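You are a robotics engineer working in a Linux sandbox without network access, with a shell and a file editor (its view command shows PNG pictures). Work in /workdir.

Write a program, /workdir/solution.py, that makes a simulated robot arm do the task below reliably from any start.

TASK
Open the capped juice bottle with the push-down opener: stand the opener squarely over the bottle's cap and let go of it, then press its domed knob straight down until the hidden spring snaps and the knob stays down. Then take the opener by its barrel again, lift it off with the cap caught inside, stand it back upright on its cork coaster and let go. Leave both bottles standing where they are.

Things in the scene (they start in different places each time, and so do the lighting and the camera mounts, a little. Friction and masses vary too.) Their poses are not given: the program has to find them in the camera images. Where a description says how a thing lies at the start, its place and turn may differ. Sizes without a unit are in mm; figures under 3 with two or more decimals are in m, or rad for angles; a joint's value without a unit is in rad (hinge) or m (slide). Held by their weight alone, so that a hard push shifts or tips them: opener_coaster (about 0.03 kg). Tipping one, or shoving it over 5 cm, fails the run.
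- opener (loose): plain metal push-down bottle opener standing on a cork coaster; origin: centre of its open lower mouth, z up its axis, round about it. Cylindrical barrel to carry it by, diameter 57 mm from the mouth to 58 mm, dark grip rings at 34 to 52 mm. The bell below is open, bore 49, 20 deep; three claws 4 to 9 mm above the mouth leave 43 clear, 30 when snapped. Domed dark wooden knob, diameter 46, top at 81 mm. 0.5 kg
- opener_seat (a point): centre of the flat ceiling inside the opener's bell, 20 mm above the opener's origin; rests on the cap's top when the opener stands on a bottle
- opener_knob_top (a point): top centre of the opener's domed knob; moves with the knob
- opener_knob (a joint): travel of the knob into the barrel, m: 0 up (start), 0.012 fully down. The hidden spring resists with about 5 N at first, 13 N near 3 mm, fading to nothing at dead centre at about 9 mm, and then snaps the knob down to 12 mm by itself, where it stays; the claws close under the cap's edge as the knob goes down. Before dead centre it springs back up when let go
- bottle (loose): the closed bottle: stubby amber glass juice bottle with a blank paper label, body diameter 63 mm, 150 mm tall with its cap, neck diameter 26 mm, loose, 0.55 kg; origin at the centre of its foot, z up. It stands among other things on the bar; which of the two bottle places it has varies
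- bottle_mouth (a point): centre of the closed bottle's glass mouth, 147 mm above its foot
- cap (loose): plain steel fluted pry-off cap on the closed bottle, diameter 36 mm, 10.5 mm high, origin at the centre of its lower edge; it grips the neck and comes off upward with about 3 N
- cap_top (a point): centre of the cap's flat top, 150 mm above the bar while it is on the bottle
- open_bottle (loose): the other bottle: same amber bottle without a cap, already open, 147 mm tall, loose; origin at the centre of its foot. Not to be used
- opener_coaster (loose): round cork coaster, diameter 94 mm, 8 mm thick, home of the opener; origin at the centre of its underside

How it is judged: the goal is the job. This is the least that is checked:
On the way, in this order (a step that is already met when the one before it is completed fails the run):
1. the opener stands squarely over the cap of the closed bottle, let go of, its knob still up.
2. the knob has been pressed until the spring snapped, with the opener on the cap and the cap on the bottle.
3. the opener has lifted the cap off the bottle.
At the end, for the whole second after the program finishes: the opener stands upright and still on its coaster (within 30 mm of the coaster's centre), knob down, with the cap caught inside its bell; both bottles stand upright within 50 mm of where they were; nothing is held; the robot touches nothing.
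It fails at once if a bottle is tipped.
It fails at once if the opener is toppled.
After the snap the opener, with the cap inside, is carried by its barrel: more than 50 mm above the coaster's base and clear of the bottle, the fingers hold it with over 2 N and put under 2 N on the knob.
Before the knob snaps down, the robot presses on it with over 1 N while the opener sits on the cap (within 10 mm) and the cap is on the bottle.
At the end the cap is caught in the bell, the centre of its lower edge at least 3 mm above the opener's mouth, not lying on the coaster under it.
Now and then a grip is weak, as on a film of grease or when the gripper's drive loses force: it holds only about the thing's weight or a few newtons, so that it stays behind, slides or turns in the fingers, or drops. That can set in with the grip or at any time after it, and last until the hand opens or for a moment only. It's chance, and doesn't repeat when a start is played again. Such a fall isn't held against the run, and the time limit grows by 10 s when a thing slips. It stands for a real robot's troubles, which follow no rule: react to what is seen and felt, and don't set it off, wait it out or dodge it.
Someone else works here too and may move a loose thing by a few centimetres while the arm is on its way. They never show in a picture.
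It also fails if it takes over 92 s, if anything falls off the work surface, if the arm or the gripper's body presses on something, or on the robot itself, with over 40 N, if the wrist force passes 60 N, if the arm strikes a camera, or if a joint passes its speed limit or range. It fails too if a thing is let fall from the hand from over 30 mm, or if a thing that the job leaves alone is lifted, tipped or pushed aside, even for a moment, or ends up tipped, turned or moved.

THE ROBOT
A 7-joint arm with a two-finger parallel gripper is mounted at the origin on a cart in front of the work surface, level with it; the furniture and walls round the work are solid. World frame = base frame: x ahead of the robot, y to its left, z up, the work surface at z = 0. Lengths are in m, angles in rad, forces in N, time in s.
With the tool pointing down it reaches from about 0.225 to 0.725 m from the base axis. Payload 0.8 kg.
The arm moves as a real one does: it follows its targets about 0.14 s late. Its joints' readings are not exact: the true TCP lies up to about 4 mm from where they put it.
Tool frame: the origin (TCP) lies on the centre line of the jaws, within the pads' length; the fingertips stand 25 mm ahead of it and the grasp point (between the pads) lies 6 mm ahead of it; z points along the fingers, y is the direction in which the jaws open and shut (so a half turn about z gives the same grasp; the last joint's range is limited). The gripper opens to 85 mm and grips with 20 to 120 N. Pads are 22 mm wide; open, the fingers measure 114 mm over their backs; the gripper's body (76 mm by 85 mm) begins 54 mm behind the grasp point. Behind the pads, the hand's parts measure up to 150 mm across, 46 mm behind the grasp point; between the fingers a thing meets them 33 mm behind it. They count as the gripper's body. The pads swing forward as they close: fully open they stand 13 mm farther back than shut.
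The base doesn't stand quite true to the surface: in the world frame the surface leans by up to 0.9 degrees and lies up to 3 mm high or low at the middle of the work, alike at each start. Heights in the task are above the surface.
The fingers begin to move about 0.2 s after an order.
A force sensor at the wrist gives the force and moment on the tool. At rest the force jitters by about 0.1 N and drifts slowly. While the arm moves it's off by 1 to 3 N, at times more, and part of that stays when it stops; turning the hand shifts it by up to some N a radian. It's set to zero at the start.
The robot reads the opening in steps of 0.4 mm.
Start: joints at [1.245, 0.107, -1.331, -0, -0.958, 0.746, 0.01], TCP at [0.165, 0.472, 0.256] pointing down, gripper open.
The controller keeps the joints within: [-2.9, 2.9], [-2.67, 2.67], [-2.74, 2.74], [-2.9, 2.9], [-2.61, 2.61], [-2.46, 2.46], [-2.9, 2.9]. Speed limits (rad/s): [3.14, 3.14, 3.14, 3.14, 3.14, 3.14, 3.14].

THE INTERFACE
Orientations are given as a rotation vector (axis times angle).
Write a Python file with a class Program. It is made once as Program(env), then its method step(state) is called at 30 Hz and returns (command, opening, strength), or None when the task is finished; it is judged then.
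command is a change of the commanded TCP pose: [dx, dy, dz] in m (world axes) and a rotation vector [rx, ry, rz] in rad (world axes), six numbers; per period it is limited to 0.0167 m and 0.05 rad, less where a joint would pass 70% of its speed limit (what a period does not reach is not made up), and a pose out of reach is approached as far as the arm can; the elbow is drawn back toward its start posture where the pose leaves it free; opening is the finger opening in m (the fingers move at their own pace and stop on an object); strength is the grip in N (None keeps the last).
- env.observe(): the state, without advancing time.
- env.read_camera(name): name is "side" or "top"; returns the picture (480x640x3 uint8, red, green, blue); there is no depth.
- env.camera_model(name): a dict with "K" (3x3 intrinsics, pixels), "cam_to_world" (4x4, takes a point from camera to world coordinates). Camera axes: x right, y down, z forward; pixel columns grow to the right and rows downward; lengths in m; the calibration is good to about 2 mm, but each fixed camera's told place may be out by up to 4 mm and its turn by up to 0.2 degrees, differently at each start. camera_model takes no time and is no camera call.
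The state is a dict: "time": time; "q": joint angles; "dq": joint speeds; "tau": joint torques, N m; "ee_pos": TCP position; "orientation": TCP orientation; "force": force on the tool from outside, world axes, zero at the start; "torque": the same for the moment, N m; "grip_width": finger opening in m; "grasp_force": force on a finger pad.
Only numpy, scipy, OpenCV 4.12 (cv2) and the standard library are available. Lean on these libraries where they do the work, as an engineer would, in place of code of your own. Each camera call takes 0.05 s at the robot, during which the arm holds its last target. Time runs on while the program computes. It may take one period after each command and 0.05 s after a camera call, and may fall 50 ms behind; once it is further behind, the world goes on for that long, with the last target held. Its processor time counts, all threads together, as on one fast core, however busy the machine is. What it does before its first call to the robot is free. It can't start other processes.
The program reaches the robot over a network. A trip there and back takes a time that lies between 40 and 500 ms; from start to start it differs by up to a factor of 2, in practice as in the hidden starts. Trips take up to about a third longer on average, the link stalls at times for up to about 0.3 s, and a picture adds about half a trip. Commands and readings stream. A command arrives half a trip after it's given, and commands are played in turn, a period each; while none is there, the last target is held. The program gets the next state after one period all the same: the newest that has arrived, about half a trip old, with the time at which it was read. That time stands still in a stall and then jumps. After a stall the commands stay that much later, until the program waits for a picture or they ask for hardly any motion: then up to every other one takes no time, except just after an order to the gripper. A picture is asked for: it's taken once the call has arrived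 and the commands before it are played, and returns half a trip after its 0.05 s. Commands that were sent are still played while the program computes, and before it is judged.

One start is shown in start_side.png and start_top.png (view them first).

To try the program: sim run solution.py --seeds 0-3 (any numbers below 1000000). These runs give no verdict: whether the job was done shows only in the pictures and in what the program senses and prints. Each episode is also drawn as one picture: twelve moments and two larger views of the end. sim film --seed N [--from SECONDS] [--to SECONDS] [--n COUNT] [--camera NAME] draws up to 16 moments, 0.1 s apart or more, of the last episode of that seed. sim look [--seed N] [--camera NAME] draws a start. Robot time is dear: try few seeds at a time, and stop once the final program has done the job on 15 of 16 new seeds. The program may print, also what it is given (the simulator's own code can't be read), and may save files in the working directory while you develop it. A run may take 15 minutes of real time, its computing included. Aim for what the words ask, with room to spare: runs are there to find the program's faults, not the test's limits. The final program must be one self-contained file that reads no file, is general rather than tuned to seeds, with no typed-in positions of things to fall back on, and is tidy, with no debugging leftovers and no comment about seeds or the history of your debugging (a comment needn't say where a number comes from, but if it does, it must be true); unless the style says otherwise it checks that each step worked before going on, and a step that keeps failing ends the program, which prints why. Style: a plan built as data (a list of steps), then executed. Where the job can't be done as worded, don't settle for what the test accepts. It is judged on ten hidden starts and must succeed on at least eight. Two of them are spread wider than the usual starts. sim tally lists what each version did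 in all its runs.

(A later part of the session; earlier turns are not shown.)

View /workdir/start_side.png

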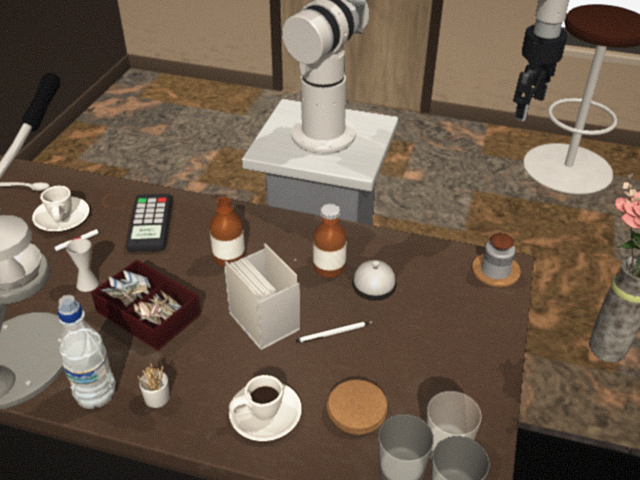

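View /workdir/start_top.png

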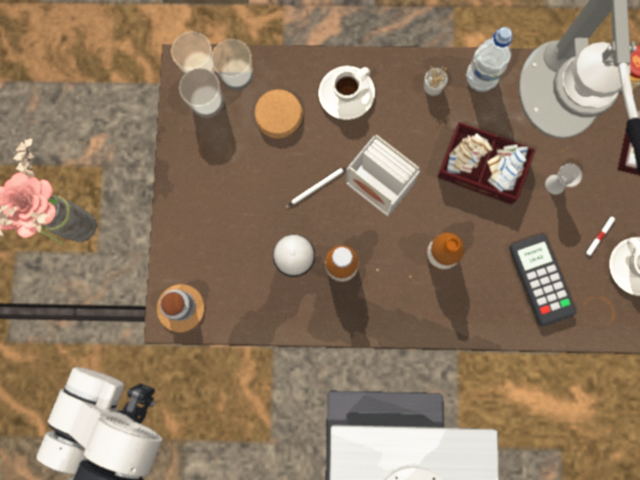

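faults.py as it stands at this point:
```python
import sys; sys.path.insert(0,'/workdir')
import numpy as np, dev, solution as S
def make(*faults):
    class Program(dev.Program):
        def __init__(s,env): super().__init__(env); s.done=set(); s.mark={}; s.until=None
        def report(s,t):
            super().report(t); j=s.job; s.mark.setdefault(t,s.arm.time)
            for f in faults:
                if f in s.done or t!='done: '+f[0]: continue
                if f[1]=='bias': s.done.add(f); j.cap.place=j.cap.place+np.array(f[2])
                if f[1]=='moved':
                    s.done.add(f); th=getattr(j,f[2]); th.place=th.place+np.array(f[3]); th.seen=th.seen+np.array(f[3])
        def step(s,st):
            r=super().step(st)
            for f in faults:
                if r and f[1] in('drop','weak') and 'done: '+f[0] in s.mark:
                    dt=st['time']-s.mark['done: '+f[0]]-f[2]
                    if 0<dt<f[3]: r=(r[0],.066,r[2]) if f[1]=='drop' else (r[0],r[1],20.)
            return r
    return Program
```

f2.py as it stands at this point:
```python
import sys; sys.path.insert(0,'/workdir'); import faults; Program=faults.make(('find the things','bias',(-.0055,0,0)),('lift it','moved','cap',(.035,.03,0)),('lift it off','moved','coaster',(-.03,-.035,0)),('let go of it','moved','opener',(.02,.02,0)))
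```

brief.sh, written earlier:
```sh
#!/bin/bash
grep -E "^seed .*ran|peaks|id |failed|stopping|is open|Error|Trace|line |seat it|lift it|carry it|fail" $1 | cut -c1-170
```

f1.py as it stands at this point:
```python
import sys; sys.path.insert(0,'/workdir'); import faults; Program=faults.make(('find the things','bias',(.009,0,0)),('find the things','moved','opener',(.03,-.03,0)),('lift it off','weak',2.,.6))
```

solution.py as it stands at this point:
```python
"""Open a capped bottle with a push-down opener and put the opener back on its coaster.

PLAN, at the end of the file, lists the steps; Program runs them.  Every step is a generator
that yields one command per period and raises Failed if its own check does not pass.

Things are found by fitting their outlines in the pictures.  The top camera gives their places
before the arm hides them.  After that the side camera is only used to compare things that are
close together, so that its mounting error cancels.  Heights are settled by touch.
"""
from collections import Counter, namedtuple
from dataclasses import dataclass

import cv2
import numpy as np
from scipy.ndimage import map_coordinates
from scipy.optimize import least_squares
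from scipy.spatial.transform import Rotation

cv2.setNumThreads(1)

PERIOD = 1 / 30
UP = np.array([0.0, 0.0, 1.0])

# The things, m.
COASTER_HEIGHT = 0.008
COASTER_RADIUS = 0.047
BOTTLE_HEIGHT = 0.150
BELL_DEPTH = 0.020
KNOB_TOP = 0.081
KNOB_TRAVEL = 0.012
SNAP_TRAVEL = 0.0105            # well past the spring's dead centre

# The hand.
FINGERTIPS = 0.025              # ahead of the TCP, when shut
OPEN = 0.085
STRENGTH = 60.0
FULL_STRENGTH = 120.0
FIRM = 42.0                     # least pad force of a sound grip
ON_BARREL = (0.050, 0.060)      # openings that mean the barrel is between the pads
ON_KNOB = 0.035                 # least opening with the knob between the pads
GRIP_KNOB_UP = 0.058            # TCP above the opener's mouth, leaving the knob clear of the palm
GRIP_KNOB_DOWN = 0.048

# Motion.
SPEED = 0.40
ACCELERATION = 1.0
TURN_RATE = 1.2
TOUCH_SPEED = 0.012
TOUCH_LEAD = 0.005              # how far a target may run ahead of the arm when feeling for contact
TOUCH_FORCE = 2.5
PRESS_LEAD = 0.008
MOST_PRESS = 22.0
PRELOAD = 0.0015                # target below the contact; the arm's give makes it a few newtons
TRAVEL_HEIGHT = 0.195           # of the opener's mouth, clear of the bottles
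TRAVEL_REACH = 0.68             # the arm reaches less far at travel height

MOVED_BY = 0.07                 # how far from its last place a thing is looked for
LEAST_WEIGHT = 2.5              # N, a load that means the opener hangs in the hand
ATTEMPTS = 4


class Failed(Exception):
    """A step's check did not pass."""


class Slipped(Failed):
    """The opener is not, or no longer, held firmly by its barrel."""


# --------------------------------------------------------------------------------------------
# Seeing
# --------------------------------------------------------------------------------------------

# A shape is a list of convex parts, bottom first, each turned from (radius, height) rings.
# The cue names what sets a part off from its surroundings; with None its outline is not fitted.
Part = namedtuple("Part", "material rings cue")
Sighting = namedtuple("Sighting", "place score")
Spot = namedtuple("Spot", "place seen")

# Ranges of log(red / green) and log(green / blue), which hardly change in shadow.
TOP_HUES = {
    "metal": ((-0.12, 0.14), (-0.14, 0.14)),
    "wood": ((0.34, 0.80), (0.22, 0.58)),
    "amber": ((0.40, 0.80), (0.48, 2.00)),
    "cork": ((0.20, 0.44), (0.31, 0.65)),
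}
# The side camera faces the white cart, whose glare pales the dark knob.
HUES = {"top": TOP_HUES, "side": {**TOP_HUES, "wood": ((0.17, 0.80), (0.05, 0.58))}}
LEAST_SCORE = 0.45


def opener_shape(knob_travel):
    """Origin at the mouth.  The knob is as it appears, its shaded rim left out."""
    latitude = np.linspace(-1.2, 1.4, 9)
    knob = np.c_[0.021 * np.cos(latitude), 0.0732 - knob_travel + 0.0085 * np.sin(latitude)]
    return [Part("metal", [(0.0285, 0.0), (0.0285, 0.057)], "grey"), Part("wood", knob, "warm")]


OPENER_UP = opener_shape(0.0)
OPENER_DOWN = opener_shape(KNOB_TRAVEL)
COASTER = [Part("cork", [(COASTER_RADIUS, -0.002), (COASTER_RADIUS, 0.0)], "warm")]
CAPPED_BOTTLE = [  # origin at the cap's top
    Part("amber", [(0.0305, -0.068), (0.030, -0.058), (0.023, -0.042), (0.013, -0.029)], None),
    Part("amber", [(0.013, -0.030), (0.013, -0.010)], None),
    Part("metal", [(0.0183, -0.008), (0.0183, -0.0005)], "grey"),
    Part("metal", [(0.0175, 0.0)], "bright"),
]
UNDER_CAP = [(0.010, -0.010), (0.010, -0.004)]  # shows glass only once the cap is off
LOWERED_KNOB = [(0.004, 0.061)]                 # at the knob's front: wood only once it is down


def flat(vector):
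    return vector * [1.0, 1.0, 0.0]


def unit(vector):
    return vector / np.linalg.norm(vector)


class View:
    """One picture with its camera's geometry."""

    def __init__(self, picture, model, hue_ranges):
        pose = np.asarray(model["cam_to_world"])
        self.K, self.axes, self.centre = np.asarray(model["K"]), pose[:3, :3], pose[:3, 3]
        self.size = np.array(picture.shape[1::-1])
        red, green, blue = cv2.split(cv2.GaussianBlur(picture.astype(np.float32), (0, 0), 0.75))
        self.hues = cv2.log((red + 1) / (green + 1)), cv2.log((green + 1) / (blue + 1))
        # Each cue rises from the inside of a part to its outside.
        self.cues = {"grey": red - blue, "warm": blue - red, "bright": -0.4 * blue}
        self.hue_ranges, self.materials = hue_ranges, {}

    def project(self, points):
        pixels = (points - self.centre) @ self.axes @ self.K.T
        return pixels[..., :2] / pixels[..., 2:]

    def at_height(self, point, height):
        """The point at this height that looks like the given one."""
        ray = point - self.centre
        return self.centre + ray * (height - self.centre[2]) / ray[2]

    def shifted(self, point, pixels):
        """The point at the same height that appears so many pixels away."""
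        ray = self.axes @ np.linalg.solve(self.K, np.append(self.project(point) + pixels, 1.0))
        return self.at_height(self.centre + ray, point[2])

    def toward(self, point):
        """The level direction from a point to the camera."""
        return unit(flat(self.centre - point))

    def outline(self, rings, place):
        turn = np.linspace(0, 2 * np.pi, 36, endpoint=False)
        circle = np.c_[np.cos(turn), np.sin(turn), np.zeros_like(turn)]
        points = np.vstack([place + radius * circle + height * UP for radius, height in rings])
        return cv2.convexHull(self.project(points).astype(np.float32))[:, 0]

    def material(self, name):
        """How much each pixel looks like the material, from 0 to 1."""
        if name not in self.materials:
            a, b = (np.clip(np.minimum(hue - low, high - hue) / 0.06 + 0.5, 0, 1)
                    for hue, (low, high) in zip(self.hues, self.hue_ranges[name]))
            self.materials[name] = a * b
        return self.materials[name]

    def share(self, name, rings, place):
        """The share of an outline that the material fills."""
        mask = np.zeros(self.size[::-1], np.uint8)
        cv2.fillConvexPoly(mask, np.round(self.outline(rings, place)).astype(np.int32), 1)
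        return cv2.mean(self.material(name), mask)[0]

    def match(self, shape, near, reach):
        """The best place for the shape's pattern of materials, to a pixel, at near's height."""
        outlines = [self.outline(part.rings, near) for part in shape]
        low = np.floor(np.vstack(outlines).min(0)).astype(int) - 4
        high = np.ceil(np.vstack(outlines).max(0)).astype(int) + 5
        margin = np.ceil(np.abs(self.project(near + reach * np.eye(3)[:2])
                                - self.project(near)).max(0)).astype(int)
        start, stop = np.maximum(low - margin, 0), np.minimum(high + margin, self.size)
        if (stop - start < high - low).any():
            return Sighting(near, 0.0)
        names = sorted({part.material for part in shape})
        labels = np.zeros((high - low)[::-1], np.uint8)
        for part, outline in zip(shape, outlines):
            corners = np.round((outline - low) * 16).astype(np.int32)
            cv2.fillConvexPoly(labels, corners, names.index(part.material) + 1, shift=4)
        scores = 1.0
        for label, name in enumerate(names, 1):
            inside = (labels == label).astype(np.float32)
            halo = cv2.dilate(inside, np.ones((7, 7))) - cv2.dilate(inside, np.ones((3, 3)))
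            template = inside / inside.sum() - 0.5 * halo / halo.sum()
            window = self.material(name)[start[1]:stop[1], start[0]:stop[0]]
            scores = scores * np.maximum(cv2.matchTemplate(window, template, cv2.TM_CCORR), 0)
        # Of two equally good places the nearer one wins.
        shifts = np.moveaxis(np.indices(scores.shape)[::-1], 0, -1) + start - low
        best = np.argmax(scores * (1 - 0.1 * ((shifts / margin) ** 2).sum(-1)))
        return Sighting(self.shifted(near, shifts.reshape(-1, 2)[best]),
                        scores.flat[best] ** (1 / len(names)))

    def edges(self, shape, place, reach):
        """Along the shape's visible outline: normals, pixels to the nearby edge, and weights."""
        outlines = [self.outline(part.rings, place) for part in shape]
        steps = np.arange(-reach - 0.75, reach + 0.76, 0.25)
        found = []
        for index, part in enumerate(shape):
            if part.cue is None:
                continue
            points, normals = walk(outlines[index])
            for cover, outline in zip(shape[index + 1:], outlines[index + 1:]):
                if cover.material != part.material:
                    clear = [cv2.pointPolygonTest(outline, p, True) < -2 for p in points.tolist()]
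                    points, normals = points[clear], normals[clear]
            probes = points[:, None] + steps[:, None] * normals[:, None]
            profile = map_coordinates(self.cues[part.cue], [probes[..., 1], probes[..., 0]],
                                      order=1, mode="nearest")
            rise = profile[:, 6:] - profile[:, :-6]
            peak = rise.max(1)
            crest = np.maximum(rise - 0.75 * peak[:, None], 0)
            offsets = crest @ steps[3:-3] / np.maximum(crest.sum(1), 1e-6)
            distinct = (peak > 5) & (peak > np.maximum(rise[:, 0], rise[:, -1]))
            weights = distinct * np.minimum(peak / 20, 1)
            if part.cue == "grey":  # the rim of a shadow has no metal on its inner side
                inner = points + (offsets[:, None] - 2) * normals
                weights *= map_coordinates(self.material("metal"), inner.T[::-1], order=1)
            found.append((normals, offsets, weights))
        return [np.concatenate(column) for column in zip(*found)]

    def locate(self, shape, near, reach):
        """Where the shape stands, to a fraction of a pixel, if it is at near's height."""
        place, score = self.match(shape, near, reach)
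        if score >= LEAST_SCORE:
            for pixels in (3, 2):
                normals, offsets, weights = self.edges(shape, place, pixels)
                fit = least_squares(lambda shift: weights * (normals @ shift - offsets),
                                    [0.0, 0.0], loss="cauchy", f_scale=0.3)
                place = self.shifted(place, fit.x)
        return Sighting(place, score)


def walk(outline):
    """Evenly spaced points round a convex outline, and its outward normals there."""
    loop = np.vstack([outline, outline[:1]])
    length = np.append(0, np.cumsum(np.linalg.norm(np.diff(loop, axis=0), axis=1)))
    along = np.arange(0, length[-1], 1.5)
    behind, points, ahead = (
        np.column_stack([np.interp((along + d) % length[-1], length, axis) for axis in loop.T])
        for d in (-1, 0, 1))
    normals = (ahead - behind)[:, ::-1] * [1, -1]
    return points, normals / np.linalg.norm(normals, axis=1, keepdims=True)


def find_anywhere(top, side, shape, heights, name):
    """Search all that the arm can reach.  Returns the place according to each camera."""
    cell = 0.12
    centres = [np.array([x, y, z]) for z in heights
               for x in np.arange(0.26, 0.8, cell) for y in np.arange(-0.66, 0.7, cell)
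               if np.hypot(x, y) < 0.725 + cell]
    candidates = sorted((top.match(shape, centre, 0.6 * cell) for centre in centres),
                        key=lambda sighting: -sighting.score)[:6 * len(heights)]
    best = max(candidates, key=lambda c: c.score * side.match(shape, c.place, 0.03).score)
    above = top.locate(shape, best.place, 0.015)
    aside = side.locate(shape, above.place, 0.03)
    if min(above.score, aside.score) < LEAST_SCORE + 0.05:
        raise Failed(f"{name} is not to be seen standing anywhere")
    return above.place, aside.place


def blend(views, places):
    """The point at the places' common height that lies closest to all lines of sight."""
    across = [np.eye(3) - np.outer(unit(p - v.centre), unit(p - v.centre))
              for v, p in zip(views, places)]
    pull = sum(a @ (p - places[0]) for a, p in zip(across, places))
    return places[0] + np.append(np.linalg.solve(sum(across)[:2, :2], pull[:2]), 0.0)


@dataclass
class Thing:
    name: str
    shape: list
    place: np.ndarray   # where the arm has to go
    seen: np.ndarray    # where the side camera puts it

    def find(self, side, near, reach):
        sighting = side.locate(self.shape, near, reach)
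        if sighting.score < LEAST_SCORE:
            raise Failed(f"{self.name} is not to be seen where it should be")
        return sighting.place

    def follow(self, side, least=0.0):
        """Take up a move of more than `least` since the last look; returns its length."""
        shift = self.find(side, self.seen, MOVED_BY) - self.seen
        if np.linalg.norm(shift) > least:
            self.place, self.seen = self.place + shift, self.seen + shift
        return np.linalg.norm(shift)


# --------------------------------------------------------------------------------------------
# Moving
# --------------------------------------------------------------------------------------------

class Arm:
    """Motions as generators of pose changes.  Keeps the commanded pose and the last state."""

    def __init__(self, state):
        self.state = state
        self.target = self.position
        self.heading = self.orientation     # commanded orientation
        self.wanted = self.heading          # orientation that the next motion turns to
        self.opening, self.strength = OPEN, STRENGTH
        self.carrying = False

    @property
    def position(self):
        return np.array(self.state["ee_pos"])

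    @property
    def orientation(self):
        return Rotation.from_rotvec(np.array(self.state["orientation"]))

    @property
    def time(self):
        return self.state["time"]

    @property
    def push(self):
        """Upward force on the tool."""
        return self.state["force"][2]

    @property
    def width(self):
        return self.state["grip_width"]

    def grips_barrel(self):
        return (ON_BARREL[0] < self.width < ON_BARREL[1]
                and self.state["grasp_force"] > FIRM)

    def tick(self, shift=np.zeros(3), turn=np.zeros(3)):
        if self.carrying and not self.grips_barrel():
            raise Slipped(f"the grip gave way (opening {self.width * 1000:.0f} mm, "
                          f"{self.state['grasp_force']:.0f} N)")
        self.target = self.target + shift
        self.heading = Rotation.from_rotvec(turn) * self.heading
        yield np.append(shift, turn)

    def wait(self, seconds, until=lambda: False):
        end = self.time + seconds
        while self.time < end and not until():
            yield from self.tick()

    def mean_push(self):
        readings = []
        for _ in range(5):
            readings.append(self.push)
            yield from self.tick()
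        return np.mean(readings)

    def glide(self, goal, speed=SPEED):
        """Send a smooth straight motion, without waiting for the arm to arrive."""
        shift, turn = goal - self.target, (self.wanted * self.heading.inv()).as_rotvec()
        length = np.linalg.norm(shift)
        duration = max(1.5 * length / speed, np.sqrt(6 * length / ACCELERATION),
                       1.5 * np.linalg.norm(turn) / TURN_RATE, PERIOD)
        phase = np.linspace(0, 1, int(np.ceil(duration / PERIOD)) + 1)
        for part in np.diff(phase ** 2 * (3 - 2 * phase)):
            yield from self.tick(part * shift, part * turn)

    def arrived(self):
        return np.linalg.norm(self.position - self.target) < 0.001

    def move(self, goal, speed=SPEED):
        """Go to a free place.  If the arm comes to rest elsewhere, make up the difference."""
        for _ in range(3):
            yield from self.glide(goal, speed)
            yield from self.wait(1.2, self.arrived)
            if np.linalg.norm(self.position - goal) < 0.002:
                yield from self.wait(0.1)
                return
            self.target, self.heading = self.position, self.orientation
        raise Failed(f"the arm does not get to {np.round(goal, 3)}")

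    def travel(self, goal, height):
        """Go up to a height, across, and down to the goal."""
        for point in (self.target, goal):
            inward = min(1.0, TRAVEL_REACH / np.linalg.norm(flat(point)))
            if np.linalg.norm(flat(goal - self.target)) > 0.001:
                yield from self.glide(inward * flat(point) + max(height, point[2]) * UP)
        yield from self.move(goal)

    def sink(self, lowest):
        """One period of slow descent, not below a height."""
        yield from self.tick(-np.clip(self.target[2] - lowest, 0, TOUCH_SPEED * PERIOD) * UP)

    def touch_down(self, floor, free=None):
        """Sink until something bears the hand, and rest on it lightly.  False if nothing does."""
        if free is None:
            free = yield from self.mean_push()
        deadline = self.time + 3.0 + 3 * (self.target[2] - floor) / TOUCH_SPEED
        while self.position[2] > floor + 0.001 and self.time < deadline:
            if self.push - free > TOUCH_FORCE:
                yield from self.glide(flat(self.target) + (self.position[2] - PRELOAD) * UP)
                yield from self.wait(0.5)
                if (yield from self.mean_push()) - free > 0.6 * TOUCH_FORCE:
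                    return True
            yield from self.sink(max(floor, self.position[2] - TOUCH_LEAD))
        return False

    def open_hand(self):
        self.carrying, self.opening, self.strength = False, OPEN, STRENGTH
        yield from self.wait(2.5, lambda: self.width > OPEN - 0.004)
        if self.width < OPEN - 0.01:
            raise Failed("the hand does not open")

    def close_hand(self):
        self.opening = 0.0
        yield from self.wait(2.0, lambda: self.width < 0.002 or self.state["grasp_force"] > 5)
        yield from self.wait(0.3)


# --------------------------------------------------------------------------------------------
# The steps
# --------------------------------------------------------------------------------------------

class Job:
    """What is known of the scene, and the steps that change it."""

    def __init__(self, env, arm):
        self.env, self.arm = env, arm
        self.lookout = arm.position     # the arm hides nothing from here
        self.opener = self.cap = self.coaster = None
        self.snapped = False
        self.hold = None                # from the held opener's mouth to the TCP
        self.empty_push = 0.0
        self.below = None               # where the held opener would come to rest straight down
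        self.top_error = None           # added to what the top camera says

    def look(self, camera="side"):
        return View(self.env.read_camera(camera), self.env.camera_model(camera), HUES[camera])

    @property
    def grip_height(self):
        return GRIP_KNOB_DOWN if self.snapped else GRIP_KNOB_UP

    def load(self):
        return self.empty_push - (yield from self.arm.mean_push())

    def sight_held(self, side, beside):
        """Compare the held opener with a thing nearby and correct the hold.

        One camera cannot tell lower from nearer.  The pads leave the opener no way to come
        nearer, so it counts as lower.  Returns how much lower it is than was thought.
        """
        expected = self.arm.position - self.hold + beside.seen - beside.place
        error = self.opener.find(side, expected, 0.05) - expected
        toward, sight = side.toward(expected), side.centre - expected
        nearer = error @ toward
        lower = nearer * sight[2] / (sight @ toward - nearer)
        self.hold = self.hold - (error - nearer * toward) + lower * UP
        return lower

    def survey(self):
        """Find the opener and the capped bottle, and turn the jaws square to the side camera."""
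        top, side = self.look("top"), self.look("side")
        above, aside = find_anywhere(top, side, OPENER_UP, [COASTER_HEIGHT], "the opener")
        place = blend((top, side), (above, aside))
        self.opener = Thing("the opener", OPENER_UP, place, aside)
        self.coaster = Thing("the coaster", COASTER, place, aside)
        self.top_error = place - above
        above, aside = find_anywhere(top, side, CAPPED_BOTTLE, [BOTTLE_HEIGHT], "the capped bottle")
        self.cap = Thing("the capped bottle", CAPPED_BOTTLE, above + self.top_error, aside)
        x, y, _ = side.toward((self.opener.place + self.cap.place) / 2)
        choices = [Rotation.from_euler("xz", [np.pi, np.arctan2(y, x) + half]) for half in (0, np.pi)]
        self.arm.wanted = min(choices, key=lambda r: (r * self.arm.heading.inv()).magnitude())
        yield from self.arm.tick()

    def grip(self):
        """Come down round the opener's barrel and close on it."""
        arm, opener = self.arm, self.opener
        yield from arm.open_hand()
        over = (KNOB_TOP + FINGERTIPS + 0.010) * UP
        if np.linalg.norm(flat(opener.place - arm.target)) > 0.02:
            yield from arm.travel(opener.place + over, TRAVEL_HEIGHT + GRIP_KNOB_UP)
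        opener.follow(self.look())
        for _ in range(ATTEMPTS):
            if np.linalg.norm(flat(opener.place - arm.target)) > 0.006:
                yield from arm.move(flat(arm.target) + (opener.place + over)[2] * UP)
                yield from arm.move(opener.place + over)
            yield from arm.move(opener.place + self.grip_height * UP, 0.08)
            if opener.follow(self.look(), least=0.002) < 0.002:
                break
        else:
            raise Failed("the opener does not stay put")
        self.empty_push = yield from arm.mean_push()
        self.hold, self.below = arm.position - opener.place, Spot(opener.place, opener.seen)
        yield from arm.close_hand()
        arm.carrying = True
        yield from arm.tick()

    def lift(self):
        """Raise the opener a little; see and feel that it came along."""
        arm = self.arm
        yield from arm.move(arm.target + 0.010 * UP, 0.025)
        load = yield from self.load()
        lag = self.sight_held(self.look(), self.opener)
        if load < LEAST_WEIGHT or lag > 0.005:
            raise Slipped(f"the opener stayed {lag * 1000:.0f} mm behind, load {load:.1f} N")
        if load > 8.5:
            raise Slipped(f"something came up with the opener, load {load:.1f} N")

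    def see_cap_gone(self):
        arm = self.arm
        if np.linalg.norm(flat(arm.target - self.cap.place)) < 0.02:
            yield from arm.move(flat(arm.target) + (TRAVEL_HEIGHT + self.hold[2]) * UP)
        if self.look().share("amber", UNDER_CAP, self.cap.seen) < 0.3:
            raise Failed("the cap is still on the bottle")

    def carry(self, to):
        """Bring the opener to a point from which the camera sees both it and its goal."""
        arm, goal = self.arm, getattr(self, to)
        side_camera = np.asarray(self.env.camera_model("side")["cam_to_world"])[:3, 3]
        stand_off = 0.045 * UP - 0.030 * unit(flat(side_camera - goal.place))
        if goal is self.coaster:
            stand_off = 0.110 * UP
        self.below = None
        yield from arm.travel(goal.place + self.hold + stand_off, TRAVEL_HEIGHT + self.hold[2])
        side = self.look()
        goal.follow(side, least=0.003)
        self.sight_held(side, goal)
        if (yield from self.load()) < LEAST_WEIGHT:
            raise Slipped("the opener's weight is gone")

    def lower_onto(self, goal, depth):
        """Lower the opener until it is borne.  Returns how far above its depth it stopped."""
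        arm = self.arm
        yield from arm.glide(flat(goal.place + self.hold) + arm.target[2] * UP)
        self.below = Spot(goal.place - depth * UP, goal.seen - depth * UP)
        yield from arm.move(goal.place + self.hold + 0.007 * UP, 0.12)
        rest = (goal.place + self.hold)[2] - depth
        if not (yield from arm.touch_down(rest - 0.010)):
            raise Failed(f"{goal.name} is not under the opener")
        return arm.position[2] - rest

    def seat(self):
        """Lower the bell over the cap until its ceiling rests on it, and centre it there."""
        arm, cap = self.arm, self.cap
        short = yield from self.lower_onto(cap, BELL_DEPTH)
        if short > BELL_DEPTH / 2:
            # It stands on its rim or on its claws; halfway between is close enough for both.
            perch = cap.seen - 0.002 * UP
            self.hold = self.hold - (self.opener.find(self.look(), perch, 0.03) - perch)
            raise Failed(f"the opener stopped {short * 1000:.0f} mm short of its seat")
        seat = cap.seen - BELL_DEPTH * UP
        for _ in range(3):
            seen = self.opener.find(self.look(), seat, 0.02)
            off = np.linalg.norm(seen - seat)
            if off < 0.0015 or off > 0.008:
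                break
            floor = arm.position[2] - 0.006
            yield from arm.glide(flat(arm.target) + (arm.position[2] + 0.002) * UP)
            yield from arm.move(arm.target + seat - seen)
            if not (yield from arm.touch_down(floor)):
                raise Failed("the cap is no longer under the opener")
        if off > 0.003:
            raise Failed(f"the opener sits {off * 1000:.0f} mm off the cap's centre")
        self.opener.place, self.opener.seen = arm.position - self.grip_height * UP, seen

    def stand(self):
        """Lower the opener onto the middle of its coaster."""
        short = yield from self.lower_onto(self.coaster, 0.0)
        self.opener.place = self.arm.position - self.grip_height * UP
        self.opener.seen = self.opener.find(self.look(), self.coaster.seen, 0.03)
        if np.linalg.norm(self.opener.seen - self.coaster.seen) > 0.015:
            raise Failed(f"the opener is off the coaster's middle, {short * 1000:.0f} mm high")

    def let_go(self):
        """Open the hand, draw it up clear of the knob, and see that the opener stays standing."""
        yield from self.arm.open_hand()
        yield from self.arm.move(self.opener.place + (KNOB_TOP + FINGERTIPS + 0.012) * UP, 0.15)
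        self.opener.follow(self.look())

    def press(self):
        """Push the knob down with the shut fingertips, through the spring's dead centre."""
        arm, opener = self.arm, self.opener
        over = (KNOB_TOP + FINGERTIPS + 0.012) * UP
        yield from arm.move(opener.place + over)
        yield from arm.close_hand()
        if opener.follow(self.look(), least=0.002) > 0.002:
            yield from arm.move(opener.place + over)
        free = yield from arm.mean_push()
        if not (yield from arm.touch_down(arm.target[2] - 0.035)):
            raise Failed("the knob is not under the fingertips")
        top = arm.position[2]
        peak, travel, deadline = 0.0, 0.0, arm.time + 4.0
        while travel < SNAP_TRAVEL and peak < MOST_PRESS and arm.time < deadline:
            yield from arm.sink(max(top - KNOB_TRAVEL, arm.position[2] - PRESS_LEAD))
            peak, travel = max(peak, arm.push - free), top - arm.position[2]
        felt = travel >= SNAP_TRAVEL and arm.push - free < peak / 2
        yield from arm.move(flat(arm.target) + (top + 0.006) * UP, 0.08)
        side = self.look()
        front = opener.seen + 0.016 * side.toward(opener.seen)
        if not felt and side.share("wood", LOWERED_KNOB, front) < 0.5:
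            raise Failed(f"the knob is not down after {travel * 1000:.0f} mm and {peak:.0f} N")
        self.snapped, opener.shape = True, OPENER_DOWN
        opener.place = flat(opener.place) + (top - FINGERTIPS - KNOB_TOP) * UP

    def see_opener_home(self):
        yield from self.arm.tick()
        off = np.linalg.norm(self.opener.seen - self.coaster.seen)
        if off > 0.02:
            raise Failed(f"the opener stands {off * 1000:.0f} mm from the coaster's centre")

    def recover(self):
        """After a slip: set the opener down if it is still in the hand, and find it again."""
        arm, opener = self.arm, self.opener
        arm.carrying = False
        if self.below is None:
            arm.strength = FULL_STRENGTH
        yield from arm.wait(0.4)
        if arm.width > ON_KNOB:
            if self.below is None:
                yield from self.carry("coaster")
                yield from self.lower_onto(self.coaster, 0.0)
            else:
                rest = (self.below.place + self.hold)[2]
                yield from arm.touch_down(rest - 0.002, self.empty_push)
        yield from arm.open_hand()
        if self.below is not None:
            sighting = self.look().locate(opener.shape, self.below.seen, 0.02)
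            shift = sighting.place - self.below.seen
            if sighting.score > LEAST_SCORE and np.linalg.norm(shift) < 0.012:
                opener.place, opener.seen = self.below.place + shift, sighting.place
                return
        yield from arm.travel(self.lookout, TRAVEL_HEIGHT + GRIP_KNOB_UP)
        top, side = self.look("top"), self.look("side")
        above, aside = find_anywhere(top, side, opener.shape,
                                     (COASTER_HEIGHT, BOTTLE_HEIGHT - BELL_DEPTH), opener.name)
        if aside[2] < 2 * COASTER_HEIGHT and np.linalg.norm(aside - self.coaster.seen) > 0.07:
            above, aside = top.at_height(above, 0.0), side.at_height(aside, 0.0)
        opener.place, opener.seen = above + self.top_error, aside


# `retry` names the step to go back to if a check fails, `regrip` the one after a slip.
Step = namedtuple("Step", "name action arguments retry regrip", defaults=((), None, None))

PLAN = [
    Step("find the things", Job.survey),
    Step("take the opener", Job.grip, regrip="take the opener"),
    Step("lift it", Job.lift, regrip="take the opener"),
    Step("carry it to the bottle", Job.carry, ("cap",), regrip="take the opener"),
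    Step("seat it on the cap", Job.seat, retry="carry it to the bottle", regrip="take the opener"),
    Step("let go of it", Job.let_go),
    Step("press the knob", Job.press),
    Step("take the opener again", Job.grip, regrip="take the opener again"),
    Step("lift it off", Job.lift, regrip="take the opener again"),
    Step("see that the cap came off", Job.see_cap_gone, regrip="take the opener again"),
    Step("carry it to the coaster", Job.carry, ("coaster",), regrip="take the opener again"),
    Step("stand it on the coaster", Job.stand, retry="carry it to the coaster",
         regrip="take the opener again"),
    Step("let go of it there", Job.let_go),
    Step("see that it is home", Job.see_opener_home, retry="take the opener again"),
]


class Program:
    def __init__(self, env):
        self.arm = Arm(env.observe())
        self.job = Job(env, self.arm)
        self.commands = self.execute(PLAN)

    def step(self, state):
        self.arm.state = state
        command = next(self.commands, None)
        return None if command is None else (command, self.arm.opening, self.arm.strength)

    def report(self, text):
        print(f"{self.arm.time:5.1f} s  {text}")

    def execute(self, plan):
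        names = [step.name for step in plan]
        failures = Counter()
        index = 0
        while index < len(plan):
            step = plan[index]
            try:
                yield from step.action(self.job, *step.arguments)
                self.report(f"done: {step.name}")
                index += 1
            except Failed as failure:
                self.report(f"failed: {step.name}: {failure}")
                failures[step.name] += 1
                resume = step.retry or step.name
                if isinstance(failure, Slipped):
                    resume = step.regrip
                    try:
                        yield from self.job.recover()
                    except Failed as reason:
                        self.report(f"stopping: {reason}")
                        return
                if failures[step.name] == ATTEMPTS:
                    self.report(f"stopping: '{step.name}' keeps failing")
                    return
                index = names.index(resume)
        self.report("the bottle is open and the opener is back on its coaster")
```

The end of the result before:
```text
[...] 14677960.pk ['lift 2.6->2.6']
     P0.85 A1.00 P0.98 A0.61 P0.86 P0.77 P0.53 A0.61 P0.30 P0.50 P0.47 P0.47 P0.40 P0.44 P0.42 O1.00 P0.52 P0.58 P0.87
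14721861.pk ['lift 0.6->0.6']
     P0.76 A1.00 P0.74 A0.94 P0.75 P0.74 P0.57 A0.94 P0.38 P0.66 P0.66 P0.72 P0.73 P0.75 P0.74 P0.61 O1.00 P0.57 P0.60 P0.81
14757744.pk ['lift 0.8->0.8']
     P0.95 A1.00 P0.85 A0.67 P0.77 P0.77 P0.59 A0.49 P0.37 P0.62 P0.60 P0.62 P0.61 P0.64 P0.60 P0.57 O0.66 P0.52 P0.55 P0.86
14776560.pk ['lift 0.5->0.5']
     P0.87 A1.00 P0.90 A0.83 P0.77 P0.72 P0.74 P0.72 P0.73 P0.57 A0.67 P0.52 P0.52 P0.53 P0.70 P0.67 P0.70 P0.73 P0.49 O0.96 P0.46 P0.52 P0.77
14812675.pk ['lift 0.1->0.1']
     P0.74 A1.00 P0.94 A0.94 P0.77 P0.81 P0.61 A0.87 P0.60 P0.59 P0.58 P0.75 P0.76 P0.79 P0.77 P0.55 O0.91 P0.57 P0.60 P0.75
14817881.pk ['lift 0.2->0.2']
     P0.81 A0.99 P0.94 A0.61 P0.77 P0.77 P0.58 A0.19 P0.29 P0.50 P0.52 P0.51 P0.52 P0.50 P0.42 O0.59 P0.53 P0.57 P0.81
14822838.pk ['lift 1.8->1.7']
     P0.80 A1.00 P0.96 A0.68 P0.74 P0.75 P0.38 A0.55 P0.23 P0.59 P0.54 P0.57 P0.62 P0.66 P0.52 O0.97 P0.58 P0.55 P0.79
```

```bash
cd /workdir; python3 - <<'E'
s=open('solution.py').read()
def rep(a,b):
    global s
    assert s.count(a)==1,(s.count(a),a); s=s.replace(a,b)
rep('''UP = np.array([0.0, 0.0, 1.0])
''','''UP = np.array([0.0, 0.0, 1.0])
SURFACE_SLOPE = np.array([0.0033, 0.0067, 0.0])  # how the base stands to the bar, measured by touch
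''')
rep("FIRM = 42.0                     # least pad force of a sound grip","FIRM = 0.8                      # least pad force of a sound grip, as a share of the strength")
rep('self.state["grasp_force"] > FIRM)','self.state["grasp_force"] > FIRM * self.strength)')
rep("GRIP_KNOB_UP = 0.058 ","GRIP_KNOB_UP = 0.056 "); rep("GRIP_KNOB_DOWN = 0.048","GRIP_KNOB_DOWN = 0.045")
rep('''ATTEMPTS = 4
''','''LEAST_SLIDE = 0.0025            # least slide in the fingers that the camera can tell
ATTEMPTS = 4
''')
rep('''    """The opener is not, or no longer, held firmly by its barrel."""
''','''    """The opener has not come along with the hand."""


class Loosened(Slipped):
    """The pads no longer press firmly on the barrel."""
''')
rep('''            raise Slipped(f"the grip gave way (opening {self.width * 1000:.0f} mm, "
                          f"{self.state['grasp_force']:.0f} N)")''','''            raise Loosened(f"the grip gave way (opening {self.width * 1000:.0f} mm, "
                           f"{self.state['grasp_force']:.0f} N)")''')
rep('''        for point in (self.target, goal):
            inward = min(1.0, TRAVEL_REACH / np.linalg.norm(flat(point)))
            if np.linalg.norm(flat(goal - self.target)) > 0.001:
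                yield from self.glide(inward * flat(point) + max(height, point[2]) * UP)
        yield from self.move(goal)
''','''        if np.linalg.norm(flat(goal - self.target)) > 0.01:
            for point in (self.target, goal):
                yield from self.glide(within_reach(flat(point) + max(height, point[2]) * UP))
        yield from self.move(goal)
''')
rep('''class Arm:
''','''def within_reach(point):
    """A point in the air, drawn toward the base if the arm might not reach it."""
    return point - max(0.0, np.linalg.norm(flat(point)) - TRAVEL_REACH) * unit(flat(point))


class Arm:
''')
a=s.index("class Job:")
s=s[:a]+'''class Job:
    """What is known of the scene, and the steps that change it."""

    def __init__(self, env, arm):
        self.env, self.arm = env, arm
        self.lookout = arm.position     # the arm hides nothing from here
        self.opener = self.cap = self.coaster = None
        self.datum = None               # the point of the bar that counts as height zero
        self.top_error = None           # added to what the top camera says
        self.toward_side = None         # level direction to the side camera, square to the jaws
        self.hold = None                # from the held opener's mouth to the TCP
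        self.empty_push = 0.0           # what the force sensor reads with the hand empty
        self.below = None               # where the held opener would come to rest straight down

    def look(self, camera="side"):
        return View(self.env.read_camera(camera), self.env.camera_model(camera), HUES[camera])

    def on_bar(self, top, side, above, aside, height):
        """The spot of a thing that both cameras saw and that lies so high above the bar."""
        height += SURFACE_SLOPE @ (above - self.datum)
        return Spot(top.at_height(above, height) + self.top_error, side.at_height(aside, height))

    def load(self):
        return self.empty_push - (yield from self.arm.mean_push())

    def sight_held(self, side, beside):
        """Compare the held opener with a spot nearby, correct the hold, and return its slide.

        One camera cannot tell lower from nearer.  A large difference can only be a slide in the
        fingers.  A small one is an error of either the picture or the aim, so half is taken up.
        """
        expected = self.arm.position - self.hold + beside.seen - beside.place
        error = self.opener.find(side, expected, 0.05) - expected
        toward, sight = side.toward(expected), side.centre - expected
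        nearer = error @ toward
        lower = nearer * sight[2] / (sight @ toward - nearer)
        self.hold = self.hold - (error - nearer * toward)
        if lower > LEAST_SLIDE:
            self.hold = self.hold + lower * UP
            return lower
        self.hold = self.hold - 0.5 * nearer * toward
        return 0.0

    def survey(self):
        """Find the opener and the capped bottle, and turn the jaws square to the side camera."""
        yield from self.arm.tick()
        top, side = self.look("top"), self.look("side")
        above, aside = find_anywhere(top, side, OPENER_UP, [COASTER_HEIGHT], "the opener")
        place = blend((top, side), (above, aside))
        self.datum, self.top_error = above, place - above
        self.opener = Thing("the opener", OPENER_UP, place, aside)
        self.coaster = Thing("the coaster", COASTER, place, aside)
        found = find_anywhere(top, side, CAPPED_BOTTLE, [BOTTLE_HEIGHT], "the capped bottle")
        self.cap = Thing("the capped bottle", CAPPED_BOTTLE,
                         *self.on_bar(top, side, *found, BOTTLE_HEIGHT))
        self.toward_side = side.toward((self.opener.place + self.cap.place) / 2)
        yaw = np.arctan2(self.toward_side[1], self.toward_side[0])
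        choices = [Rotation.from_euler("xz", [np.pi, yaw + half]) for half in (0, np.pi)]
        self.arm.wanted = min(choices, key=lambda r: (r * self.arm.heading.inv()).magnitude())

    def grip(self, height):
        """Come down round the opener's barrel and close on it, so high above its mouth."""
        arm, opener = self.arm, self.opener
        yield from arm.open_hand()
        if np.linalg.norm(flat(opener.place - arm.target)) > 0.02:
            yield from arm.travel(opener.place + OVER_KNOB, TRAVEL_HEIGHT + GRIP_KNOB_UP)
        opener.follow(self.look())
        for _ in range(ATTEMPTS):
            if np.linalg.norm(flat(opener.place - arm.target)) > 0.006:
                yield from arm.glide(flat(arm.target) + opener.place[2] * UP + OVER_KNOB)
                yield from arm.move(opener.place + OVER_KNOB)
            yield from arm.move(opener.place + height * UP, 0.08)
            if opener.follow(self.look(), least=0.002) < 0.002:
                break
        else:
            raise Failed("the opener does not stay put")
        self.empty_push = yield from arm.mean_push()
        self.below, around = Spot(opener.place, opener.seen), arm.position
        yield from arm.close_hand()
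        self.hold = flat(around) + arm.position[2] * UP - opener.place
        arm.carrying = True
        yield from arm.tick()

    def lift(self):
        """Raise the opener a little; see and feel that it came along, and nothing else."""
        yield from self.arm.move(self.below.place + self.hold + 0.010 * UP, 0.025)
        load = yield from self.load()
        slide = self.sight_held(self.look(), self.below)
        if load < LEAST_WEIGHT or slide > 0.005:
            raise Slipped(f"the opener stayed {slide * 1000:.0f} mm behind, load {load:.1f} N")
        if load > MOST_WEIGHT:
            raise Slipped(f"something came up with the opener, load {load:.1f} N")

    def clear_bottle(self):
        """Draw the opener straight up off the neck, and see that the bottle's mouth is bare."""
        arm = self.arm
        yield from arm.move(flat(arm.target) + (TRAVEL_HEIGHT + self.hold[2]) * UP)
        self.below = None
        mouth = self.opener.seen + BELL_DEPTH * UP
        if self.look().share("amber", UNDER_CAP, mouth) < 0.3 and self.on_bottle:
            raise Failed("the cap is still on the bottle")

    @property
    def on_bottle(self):
        """Whether the opener last stood on the bottle."""
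        return self.opener.place[2] > BOTTLE_HEIGHT / 2

    def carry(self, to, up, back):
        """Bring the opener above and behind a thing, where the side camera sees both."""
        arm, goal = self.arm, getattr(self, to)
        self.below = None
        stand_off = within_reach(goal.place + self.hold + up * UP - back * self.toward_side)
        yield from arm.travel(stand_off, TRAVEL_HEIGHT + self.hold[2])
        side = self.look()
        goal.follow(side, least=0.003)
        if (yield from self.load()) < LEAST_WEIGHT:
            raise Slipped("the opener's weight is gone")
        self.sight_held(side, goal)

    def lower_onto(self, goal, depth):
        """Lower the opener until it is borne.  Returns how far above its depth it stopped."""
        arm, level = self.arm, goal.place + self.hold
        yield from arm.glide(level + 0.025 * UP)
        self.below = Spot(goal.place - depth * UP, goal.seen - depth * UP)
        yield from arm.move(level + 0.007 * UP, 0.08)
        if not (yield from arm.touch_down(level[2] - depth - 0.008)):
            raise Failed(f"{goal.name} is not under the opener")
        return arm.position[2] - (level[2] - depth)

    def note_standing(self):
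        """Note where the opener stands in the hand; returns its offset from the spot below."""
        seen = self.opener.find(self.look(), self.below.seen, 0.02)
        self.opener.place = flat(self.arm.position) + self.below.place[2] * UP
        self.opener.seen = seen
        return seen - self.below.seen

    def seat(self):
        """Lower the bell over the cap until its ceiling rests on it, and centre it there."""
        arm = self.arm
        short = yield from self.lower_onto(self.cap, BELL_DEPTH)
        seated = arm.position[2] - short
        for tries_left in (2, 1, 0):
            if arm.position[2] - seated > 0.004:
                raise Failed(f"the opener stopped {(arm.position[2] - seated) * 1000:.0f} mm high")
            offset = self.note_standing()
            off = np.linalg.norm(offset)
            if off < (0.0015 if tries_left else 0.003):
                return
            if off > 0.008 or not tries_left:
                raise Failed(f"the opener sits {off * 1000:.0f} mm off the cap's centre")
            yield from arm.glide(flat(arm.target) + (arm.position[2] + 0.002) * UP)
            yield from arm.move(arm.target - offset)
            if not (yield from arm.touch_down(seated - 0.008)):
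                raise Failed("the cap is no longer under the opener")

    def stand(self):
        """Lower the opener onto the middle of its coaster."""
        yield from self.lower_onto(self.coaster, 0.0)
        off = np.linalg.norm(self.note_standing())
        if off > 0.012:
            raise Failed(f"the opener came down {off * 1000:.0f} mm from the coaster's centre")

    def let_go(self):
        """Open the hand, draw it up clear of the knob, and see that the opener stays standing."""
        yield from self.arm.open_hand()
        yield from self.arm.move(self.opener.place + OVER_KNOB, 0.15)
        self.opener.follow(self.look(), reach=0.012)

    def press(self):
        """Push the knob down with the shut fingertips, through the spring's dead centre."""
        arm, opener = self.arm, self.opener
        yield from arm.move(opener.place + OVER_KNOB)
        yield from arm.close_hand()
        if opener.follow(self.look(), least=0.002) > 0.002:
            yield from arm.move(opener.place + OVER_KNOB)
        free = yield from arm.mean_push()
        if not (yield from arm.touch_down(arm.target[2] - 0.035, free)):
            raise Failed("the knob is not under the fingertips")
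        top = arm.position[2]
        peak, travel, deadline = 0.0, 0.0, arm.time + 4.0
        while travel < SNAP_TRAVEL and peak < MOST_PRESS and arm.time < deadline:
            yield from arm.sink(max(top - KNOB_TRAVEL, arm.position[2] - PRESS_LEAD))
            peak, travel = max(peak, arm.push - free), top - arm.position[2]
        felt = travel >= SNAP_TRAVEL and arm.push - free < peak / 2
        yield from arm.move(flat(arm.target) + (top + 0.006) * UP, 0.08)
        side = self.look()
        front = opener.seen + 0.016 * side.toward(opener.seen)
        if not felt and side.share("wood", LOWERED_KNOB, front) < 0.5:
            raise Failed(f"the knob is not down after {travel * 1000:.0f} mm and {peak:.0f} N")
        opener.shape = OPENER_DOWN

    def squeeze(self):
        """Grip as hard as the hand can.  Returns whether that makes the grip sound."""
        arm = self.arm
        arm.carrying, arm.strength = False, FULL_STRENGTH
        yield from arm.wait(0.8, arm.grips_barrel)
        arm.carrying = arm.grips_barrel()
        return arm.carrying

    def put_down(self):
        """After a slip: set the opener down if it is still in the hand, and open the hand."""
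        arm = self.arm
        arm.carrying = False
        if arm.width > ON_KNOB and self.below is not None:
            yield from arm.touch_down((self.below.place + self.hold)[2] - 0.002, self.empty_push)
        elif arm.width > ON_KNOB:
            try:
                yield from self.carry(*OVER_COASTER)
                yield from self.stand()
            except Failed:
                if (yield from self.load()) > LEAST_WEIGHT:
                    raise
        yield from arm.open_hand()

    def find_again(self):
        """After a slip: look for the opener under the hand, or else everywhere."""
        opener = self.opener
        if self.below is not None:
            seen, score = self.look().locate(opener.shape, self.below.seen, 0.02)
            if score > LEAST_SCORE and np.linalg.norm(seen - self.below.seen) < 0.012:
                opener.place, opener.seen = self.below.place + seen - self.below.seen, seen
                return
        yield from self.arm.travel(self.lookout, TRAVEL_HEIGHT + GRIP_KNOB_UP)
        top, side = self.look("top"), self.look("side")
        above, aside = find_anywhere(top, side, opener.shape,
                                     [COASTER_HEIGHT, BOTTLE_HEIGHT - BELL_DEPTH], opener.name)
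        on_coaster = np.linalg.norm(flat(aside - self.coaster.seen)) < COASTER_RADIUS
        height = aside[2] if on_coaster or aside[2] > BOTTLE_HEIGHT / 2 else 0.0
        opener.place, opener.seen = self.on_bar(top, side, above, aside, height)


# After a failed check the plan goes on from `retry` (by default the step itself), and after a
# slip that costs the grip, from `regrip`.
Step = namedtuple("Step", "name action arguments retry regrip", defaults=((), None, None))

OVER_CAP = ("cap", 0.045, 0.030)
OVER_COASTER = ("coaster", 0.110, 0.0)

PLAN = [
    Step("find the things", Job.survey),
    Step("take the opener", Job.grip, (GRIP_KNOB_UP,), regrip="take the opener"),
    Step("lift it", Job.lift, regrip="take the opener"),
    Step("carry it to the bottle", Job.carry, OVER_CAP, regrip="take the opener"),
    Step("seat it on the cap", Job.seat, retry="carry it to the bottle", regrip="take the opener"),
    Step("let go of it", Job.let_go),
    Step("press the knob", Job.press),
    Step("take it again", Job.grip, (GRIP_KNOB_DOWN,), regrip="take it again"),
    Step("pull the cap off", Job.lift, regrip="take it again"),
    Step("clear the bottle", Job.clear_bottle, regrip="take it again"),
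    Step("carry it home", Job.carry, OVER_COASTER, regrip="take it again"),
    Step("stand it on the coaster", Job.stand, retry="carry it home", regrip="take it again"),
    Step("let go of it there", Job.let_go),
]


class Program:
    def __init__(self, env):
        self.arm = Arm(env.observe())
        self.job = Job(env, self.arm)
        self.commands = self.execute(PLAN)

    def step(self, state):
        self.arm.state = state
        command = next(self.commands, None)
        return None if command is None else (command, self.arm.opening, self.arm.strength)

    def report(self, text):
        print(f"{self.arm.time:5.1f} s  {text}")

    def execute(self, plan):
        names = [step.name for step in plan]
        failures = Counter()
        index = 0
        while index < len(plan):
            step = plan[index]
            try:
                yield from step.action(self.job, *step.arguments)
                self.report(f"done: {step.name}")
                index += 1
            except Failed as failure:
                self.report(f"failed: {step.name}: {failure}")
                failures[step.name] += 1
                try:
                    index = names.index((yield from self.recover(step, failure)))
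                except Failed as reason:
                    self.report(f"stopping: {reason}")
                    return
                if failures[step.name] == ATTEMPTS:
                    self.report(f"stopping: '{step.name}' keeps failing")
                    return
        self.report("the bottle is open and the opener is back on its coaster")

    def recover(self, step, failure):
        """Deal with a slip, if it was one.  Returns the name of the step to go on from."""
        held = not isinstance(failure, Slipped)
        if isinstance(failure, Loosened):
            held = yield from self.job.squeeze()
        if held:
            return step.retry or step.name
        yield from self.job.put_down()
        yield from self.job.find_again()
        return step.regrip
'''
rep('''    def follow(self, side, least=0.0):''','''    def follow(self, side, least=0.0, reach=MOVED_BY):''')
rep("self.find(side, self.seen, MOVED_BY)","self.find(side, self.seen, reach)")
rep('''GRIP_KNOB_DOWN = 0.045
''','''GRIP_KNOB_DOWN = 0.045
OVER_KNOB = (KNOB_TOP + FINGERTIPS + 0.010) * UP
''')
rep('''LEAST_SLIDE =''','''MOST_WEIGHT = 8.5               # N, more means that the bottle hangs on too
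LEAST_SLIDE =''')
open('solution.py','w').write(s)
E
sed -i "s/'lift it off'/'pull the cap off'/" f1.py f2.py; sed -i 's/lift it|carry it/lift it|pull the|carry it/' brief.sh
mk(){ echo "import sys; sys.path.insert(0,'/workdir'); import faults; Program=faults.make($2)" > $1; }
mk f1.py "('find the things','bias',(.003,0,0)),('lift it','weak',1.6,.3),('clear the bottle','weak',.6,2.)"
mk f2.py "('carry it to the bottle','bias',(.008,0,0)),"
sim run f1.py --seeds 17 > o1.txt; sim run f2.py --seeds 19 > o2.txt; cut -c1-150 o1.txt o2.txt
```

```text
seed 17: ran (47.61 s, 0.59 s of it while the program computed)
  peaks (forces smoothed over 0.04 s; joint_speed as a share of its limit): {'wrist_N': 10.78, 'joint_speed': 0.37}
  printed:
    id 14599103
          0.0 top OPENER_UP at [491.5 434.5   8. ] d [ 1.1 -1.2] 0.71 tcp [162.7 467.4 246.1]
          0.0 side OPENER_UP at [492.4 429.3   8. ] d [ 0.9 -5.1] 0.76 tcp [162.7 467.4 246.1]
          0.0 top CAPPED_BOTTLE at [542.  -73.9 150. ] d [0.8 0.5] 0.82 tcp [162.7 467.4 246.1]
          0.0 side CAPPED_BOTTLE at [547.6 -78.7 150. ] d [ 5.5 -4.8] 0.86 tcp [162.7 467.4 246.1]
      0.0 s  done: find the things
          6.2 side OPENER_UP at [492.4 429.4   8. ] d [-0.  0.] 0.77 tcp [491.8 432.  123.8]
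          8.0 side OPENER_UP at [492.5 429.4   8. ] d [0.1 0. ] 0.76 tcp [491.9 432.   64.5]
      9.3 s  done: take the opener   hold [ 0.4  0.2 56.6]
          10.4 side OPENER_UP at [492.7 430.9  17.8] d [0.7 1.6] 0.80 tcp [491.7 432.   74.4]
     10.4 s  done: lift it   hold [-0.  -1.5 56.6]
          14.4 side CAPPED_BOTTLE at [544.4 -80.4 146.8] d [0.3 0.1] 0.89 tcp [516.8 -84.9 248.9]
          14.8 side OPENER_UP at [516.8 -87.4 192. ] d [ 1.9 -0.4] 0.81 tcp [516.8 -85.1 248.6]
     14.8 s  done: carry it to the bottle   hold [-1.3 -0.7 56.6]
          19.6 side OPENER_UP at [546.8 -80.  126.8] d [2.7 0.5] 0.79 tcp [545.6 -77.9 183.4]
          22.6 side OPENER_UP at [544.5 -80.7 126.8] d [ 0.4 -0.2] 0.78 tcp [543.3 -78.6 183.4]
     22.6 s  done: seat it on the cap   hold [-1.3 -0.7 56.6]
          24.3 side OPENER_UP at [544.6 -80.9 126.8] d [ 0.1 -0.2] 0.80 tcp [542.9 -78.6 242.3]
     24.3 s  done: let go of it   hold [-1.3 -0.7 56.6]
          25.9 side OPENER_UP at [544.7 -80.9 126.8] d [ 0.1 -0. ] 0.83 tcp [543.6 -78.9 243. ]
     30.3 s  done: press the knob   hold [-1.3 -0.7 56.6]
          31.5 side OPENER_DOWN at [544.7 -80.7 126.8] d [0.1 0.2] 0.83 tcp [543.5 -78.7 236.5]
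          33.3 side OPENER_DOWN at [544.7 -80.6 126.8] d [0.  0.1] 0.81 tcp [543.7 -78.6 172.2]
     34.6 s  done: take it again   hold [ 0.3 -0.  45.6]
          35.9 side OPENER_DOWN at [543.9 -81.1 136.8] d [-0.3 -0.5] 0.80 tcp [543.3 -78.5 182.4]
     35.9 s  done: pull the cap off   hold [ 0.4  0.4 45.6]
     37.1 s  done: clear the bottle   hold [ 0.4  0.4 45.6]
          40.4 side COASTER at [494.3 423.6   8. ] d [ 1.9 -5.8] 0.87 tcp [492.9 432.8 164.7]
          40.8 side OPENER_DOWN at [491.8 431.1 118.1] d [-1.   1.6] 0.80 tcp [492.5 432.4 163.6]
     40.8 s  done: carry it home   hold [ 0.9 -1.2 45.6]
          44.2 side OPENER_DOWN at [496.  424.5   8. ] d [1.7 1. ] 0.78 tcp [495.8 425.8  53.6]
     44.2 s  done: stand it on the coaster   hold [ 0.9 -1.2 45.6]
          46.1 side OPENER_DOWN at [496.  424.4   8. ] d [-0.  -0.1] 0.78 tcp [495.5 425.6 123.4]
     46.1 s  done: let go of it there   hold [ 0.9 -1.2 45.6]
     46.1 s  the bottle is open and the opener is back on its coaster   hold [ 0.9 -1.2 45.6]
seed 17 drawn, picture: /workdir/pics/film_36_17.png
1 run
seed 19: ran (64.44 s, 0.43 s of it while the program computed)
  peaks (forces smoothed over 0.04 s; joint_speed as a share of its limit): {'wrist_N': 10.63, 'joint_speed': 0.37}
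  printed:
    id 14557133
          0.0 top OPENER_UP at [582.3 407.9   8. ] d [2.4 0.7] 0.77 tcp [162.7 467.4 246.1]
          0.0 side OPENER_UP at [585.5 401.3   8. ] d [ 3.2 -6.7] 0.81 tcp [162.7 467.4 246.1]
          0.0 top CAPPED_BOTTLE at [479.2 -10.6 150. ] d [-0.9 -0.7] 0.80 tcp [162.7 467.4 246.1]
          0.0 side CAPPED_BOTTLE at [489.6 -15.3 150. ] d [10.4 -4.7] 0.88 tcp [162.7 467.4 246.1]
      0.0 s  done: find the things
          6.2 side OPENER_UP at [585.7 401.5   8. ] d [0.1 0.2] 0.82 tcp [583.4 404.  123.2]
          7.9 side OPENER_UP at [585.5 401.6   8. ] d [-0.1  0.1] 0.90 tcp [583.4 404.8  64.3]
      9.1 s  done: take the opener   hold [ 0.3  0.3 56.6]
          10.3 side OPENER_UP at [585.4 405.4  17.9] d [0.1 3.8] 0.84 tcp [583.4 405.1  74.5]
     10.3 s  done: lift it   hold [ 0.3 -3.5 56.6]
          14.1 side CAPPED_BOTTLE at [486.  -16.8 146.9] d [0.  0.2] 0.87 tcp [452.  -25.  248.8]
          14.4 side OPENER_UP at [456.  -24.9 191.9] d [-0.8 -0.7] 0.85 tcp [451.9 -25.  248.5]
     14.4 s  done: carry it to the bottle   hold [ 0.6 -3.  56.6]
     20.9 s  failed: seat it on the cap: the opener stopped 9 mm high   hold [ 0.6 -3.  56.6]
          22.4 side CAPPED_BOTTLE at [482.6 -16.8 146.9] d [-3.3  0.2] 0.85 tcp [460.4 -24.5 248.9]
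          22.8 side OPENER_UP at [464.1 -24.1 192. ] d [7.5 0.1] 0.84 tcp [460.1 -24.5 248.6]
     22.8 s  done: carry it to the bottle   hold [-0.6 -0.2 61.6]
          28.0 side OPENER_UP at [490.3 -14.1 126.9] d [7.7 2.8] 0.79 tcp [485.8 -14.5 183.4]
     28.0 s  failed: seat it on the cap: the opener sits 8 mm off the cap's centre   hold [-0.6 -0.2 61.6]
          29.9 side CAPPED_BOTTLE at [485.8 -16.6 146.9] d [3.1 0.2] 0.86 tcp [455.8 -21.6 253.9]
          30.3 side OPENER_UP at [453.5 -24.2 191.9] d [ 0.2 -0.2] 0.85 tcp [455.6 -21.6 253.5]
     30.3 s  done: carry it to the bottle   hold [-0.8 -0.  61.6]
          36.6 side OPENER_UP at [493.  -13.7 126.9] d [7.2 2.9] 0.80 tcp [488.7 -14.2 183.5]
          39.2 side OPENER_UP at [485.6 -16.4 126.9] d [-0.2  0.2] 0.81 tcp [481.1 -16.9 183.4]
     39.2 s  done: seat it on the cap   hold [-0.8 -0.  61.6]
          41.0 side OPENER_UP at [486.7 -16.4 126.9] d [ 1.1 -0. ] 0.83 tcp [480.6 -16.9 242.4]
     41.0 s  done: let go of it   hold [-0.8 -0.  61.6]
          42.8 side OPENER_UP at [486.6 -16.5 126.9] d [-0. -0.] 0.82 tcp [482.  -17.  242.9]
     47.0 s  done: press the knob   hold [-0.8 -0.  61.6]
          48.1 side OPENER_DOWN at [485.9 -16.4 126.9] d [-0.7  0. ] 0.81 tcp [482.  -16.9 236.6]
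          49.9 side OPENER_DOWN at [486.  -16.4 126.9] d [ 0.1 -0. ] 0.81 tcp [481.4 -16.9 172.2]
     51.2 s  done: take it again   hold [ 0.1 -0.  45.7]
          52.5 side OPENER_DOWN at [485.9 -16.7 136.9] d [ 0.  -0.1] 0.82 tcp [481.4 -17.  182.6]
     52.5 s  done: pull the cap off   hold [ 0.   0.1 45.7]
     53.8 s  done: clear the bottle   hold [ 0.   0.1 45.7]
          56.9 side COASTER at [587.  395.3   8. ] d [ 1.5 -6. ] 0.99 tcp [559.6 388.  164.9]
          57.3 side OPENER_DOWN at [561.2 387.3 118.3] d [0.1 3. ] 0.85 tcp [559.  387.6 164. ]
     57.3 s  done: carry it home   hold [ 0.  -2.9 45.7]
          60.9 side OPENER_DOWN at [588.1 396.7   8. ] d [1.1 1.4] 0.82 tcp [586.2 396.5  53.7]
     60.9 s  done: stand it on the coaster   hold [ 0.  -2.9 45.7]
          62.7 side OPENER_DOWN at [588.3 396.7   8. ] d [ 0.3 -0. ] 0.85 tcp [586.3 396.4 123.8]
     62.7 s  done: let go of it there   hold [ 0.  -2.9 45.7]
     62.7 s  the bottle is open and the opener is back on its coaster   hold [ 0.  -2.9 45.7]
seed 19 drawn, picture: /workdir/pics/film_37_19.png
1 run
```

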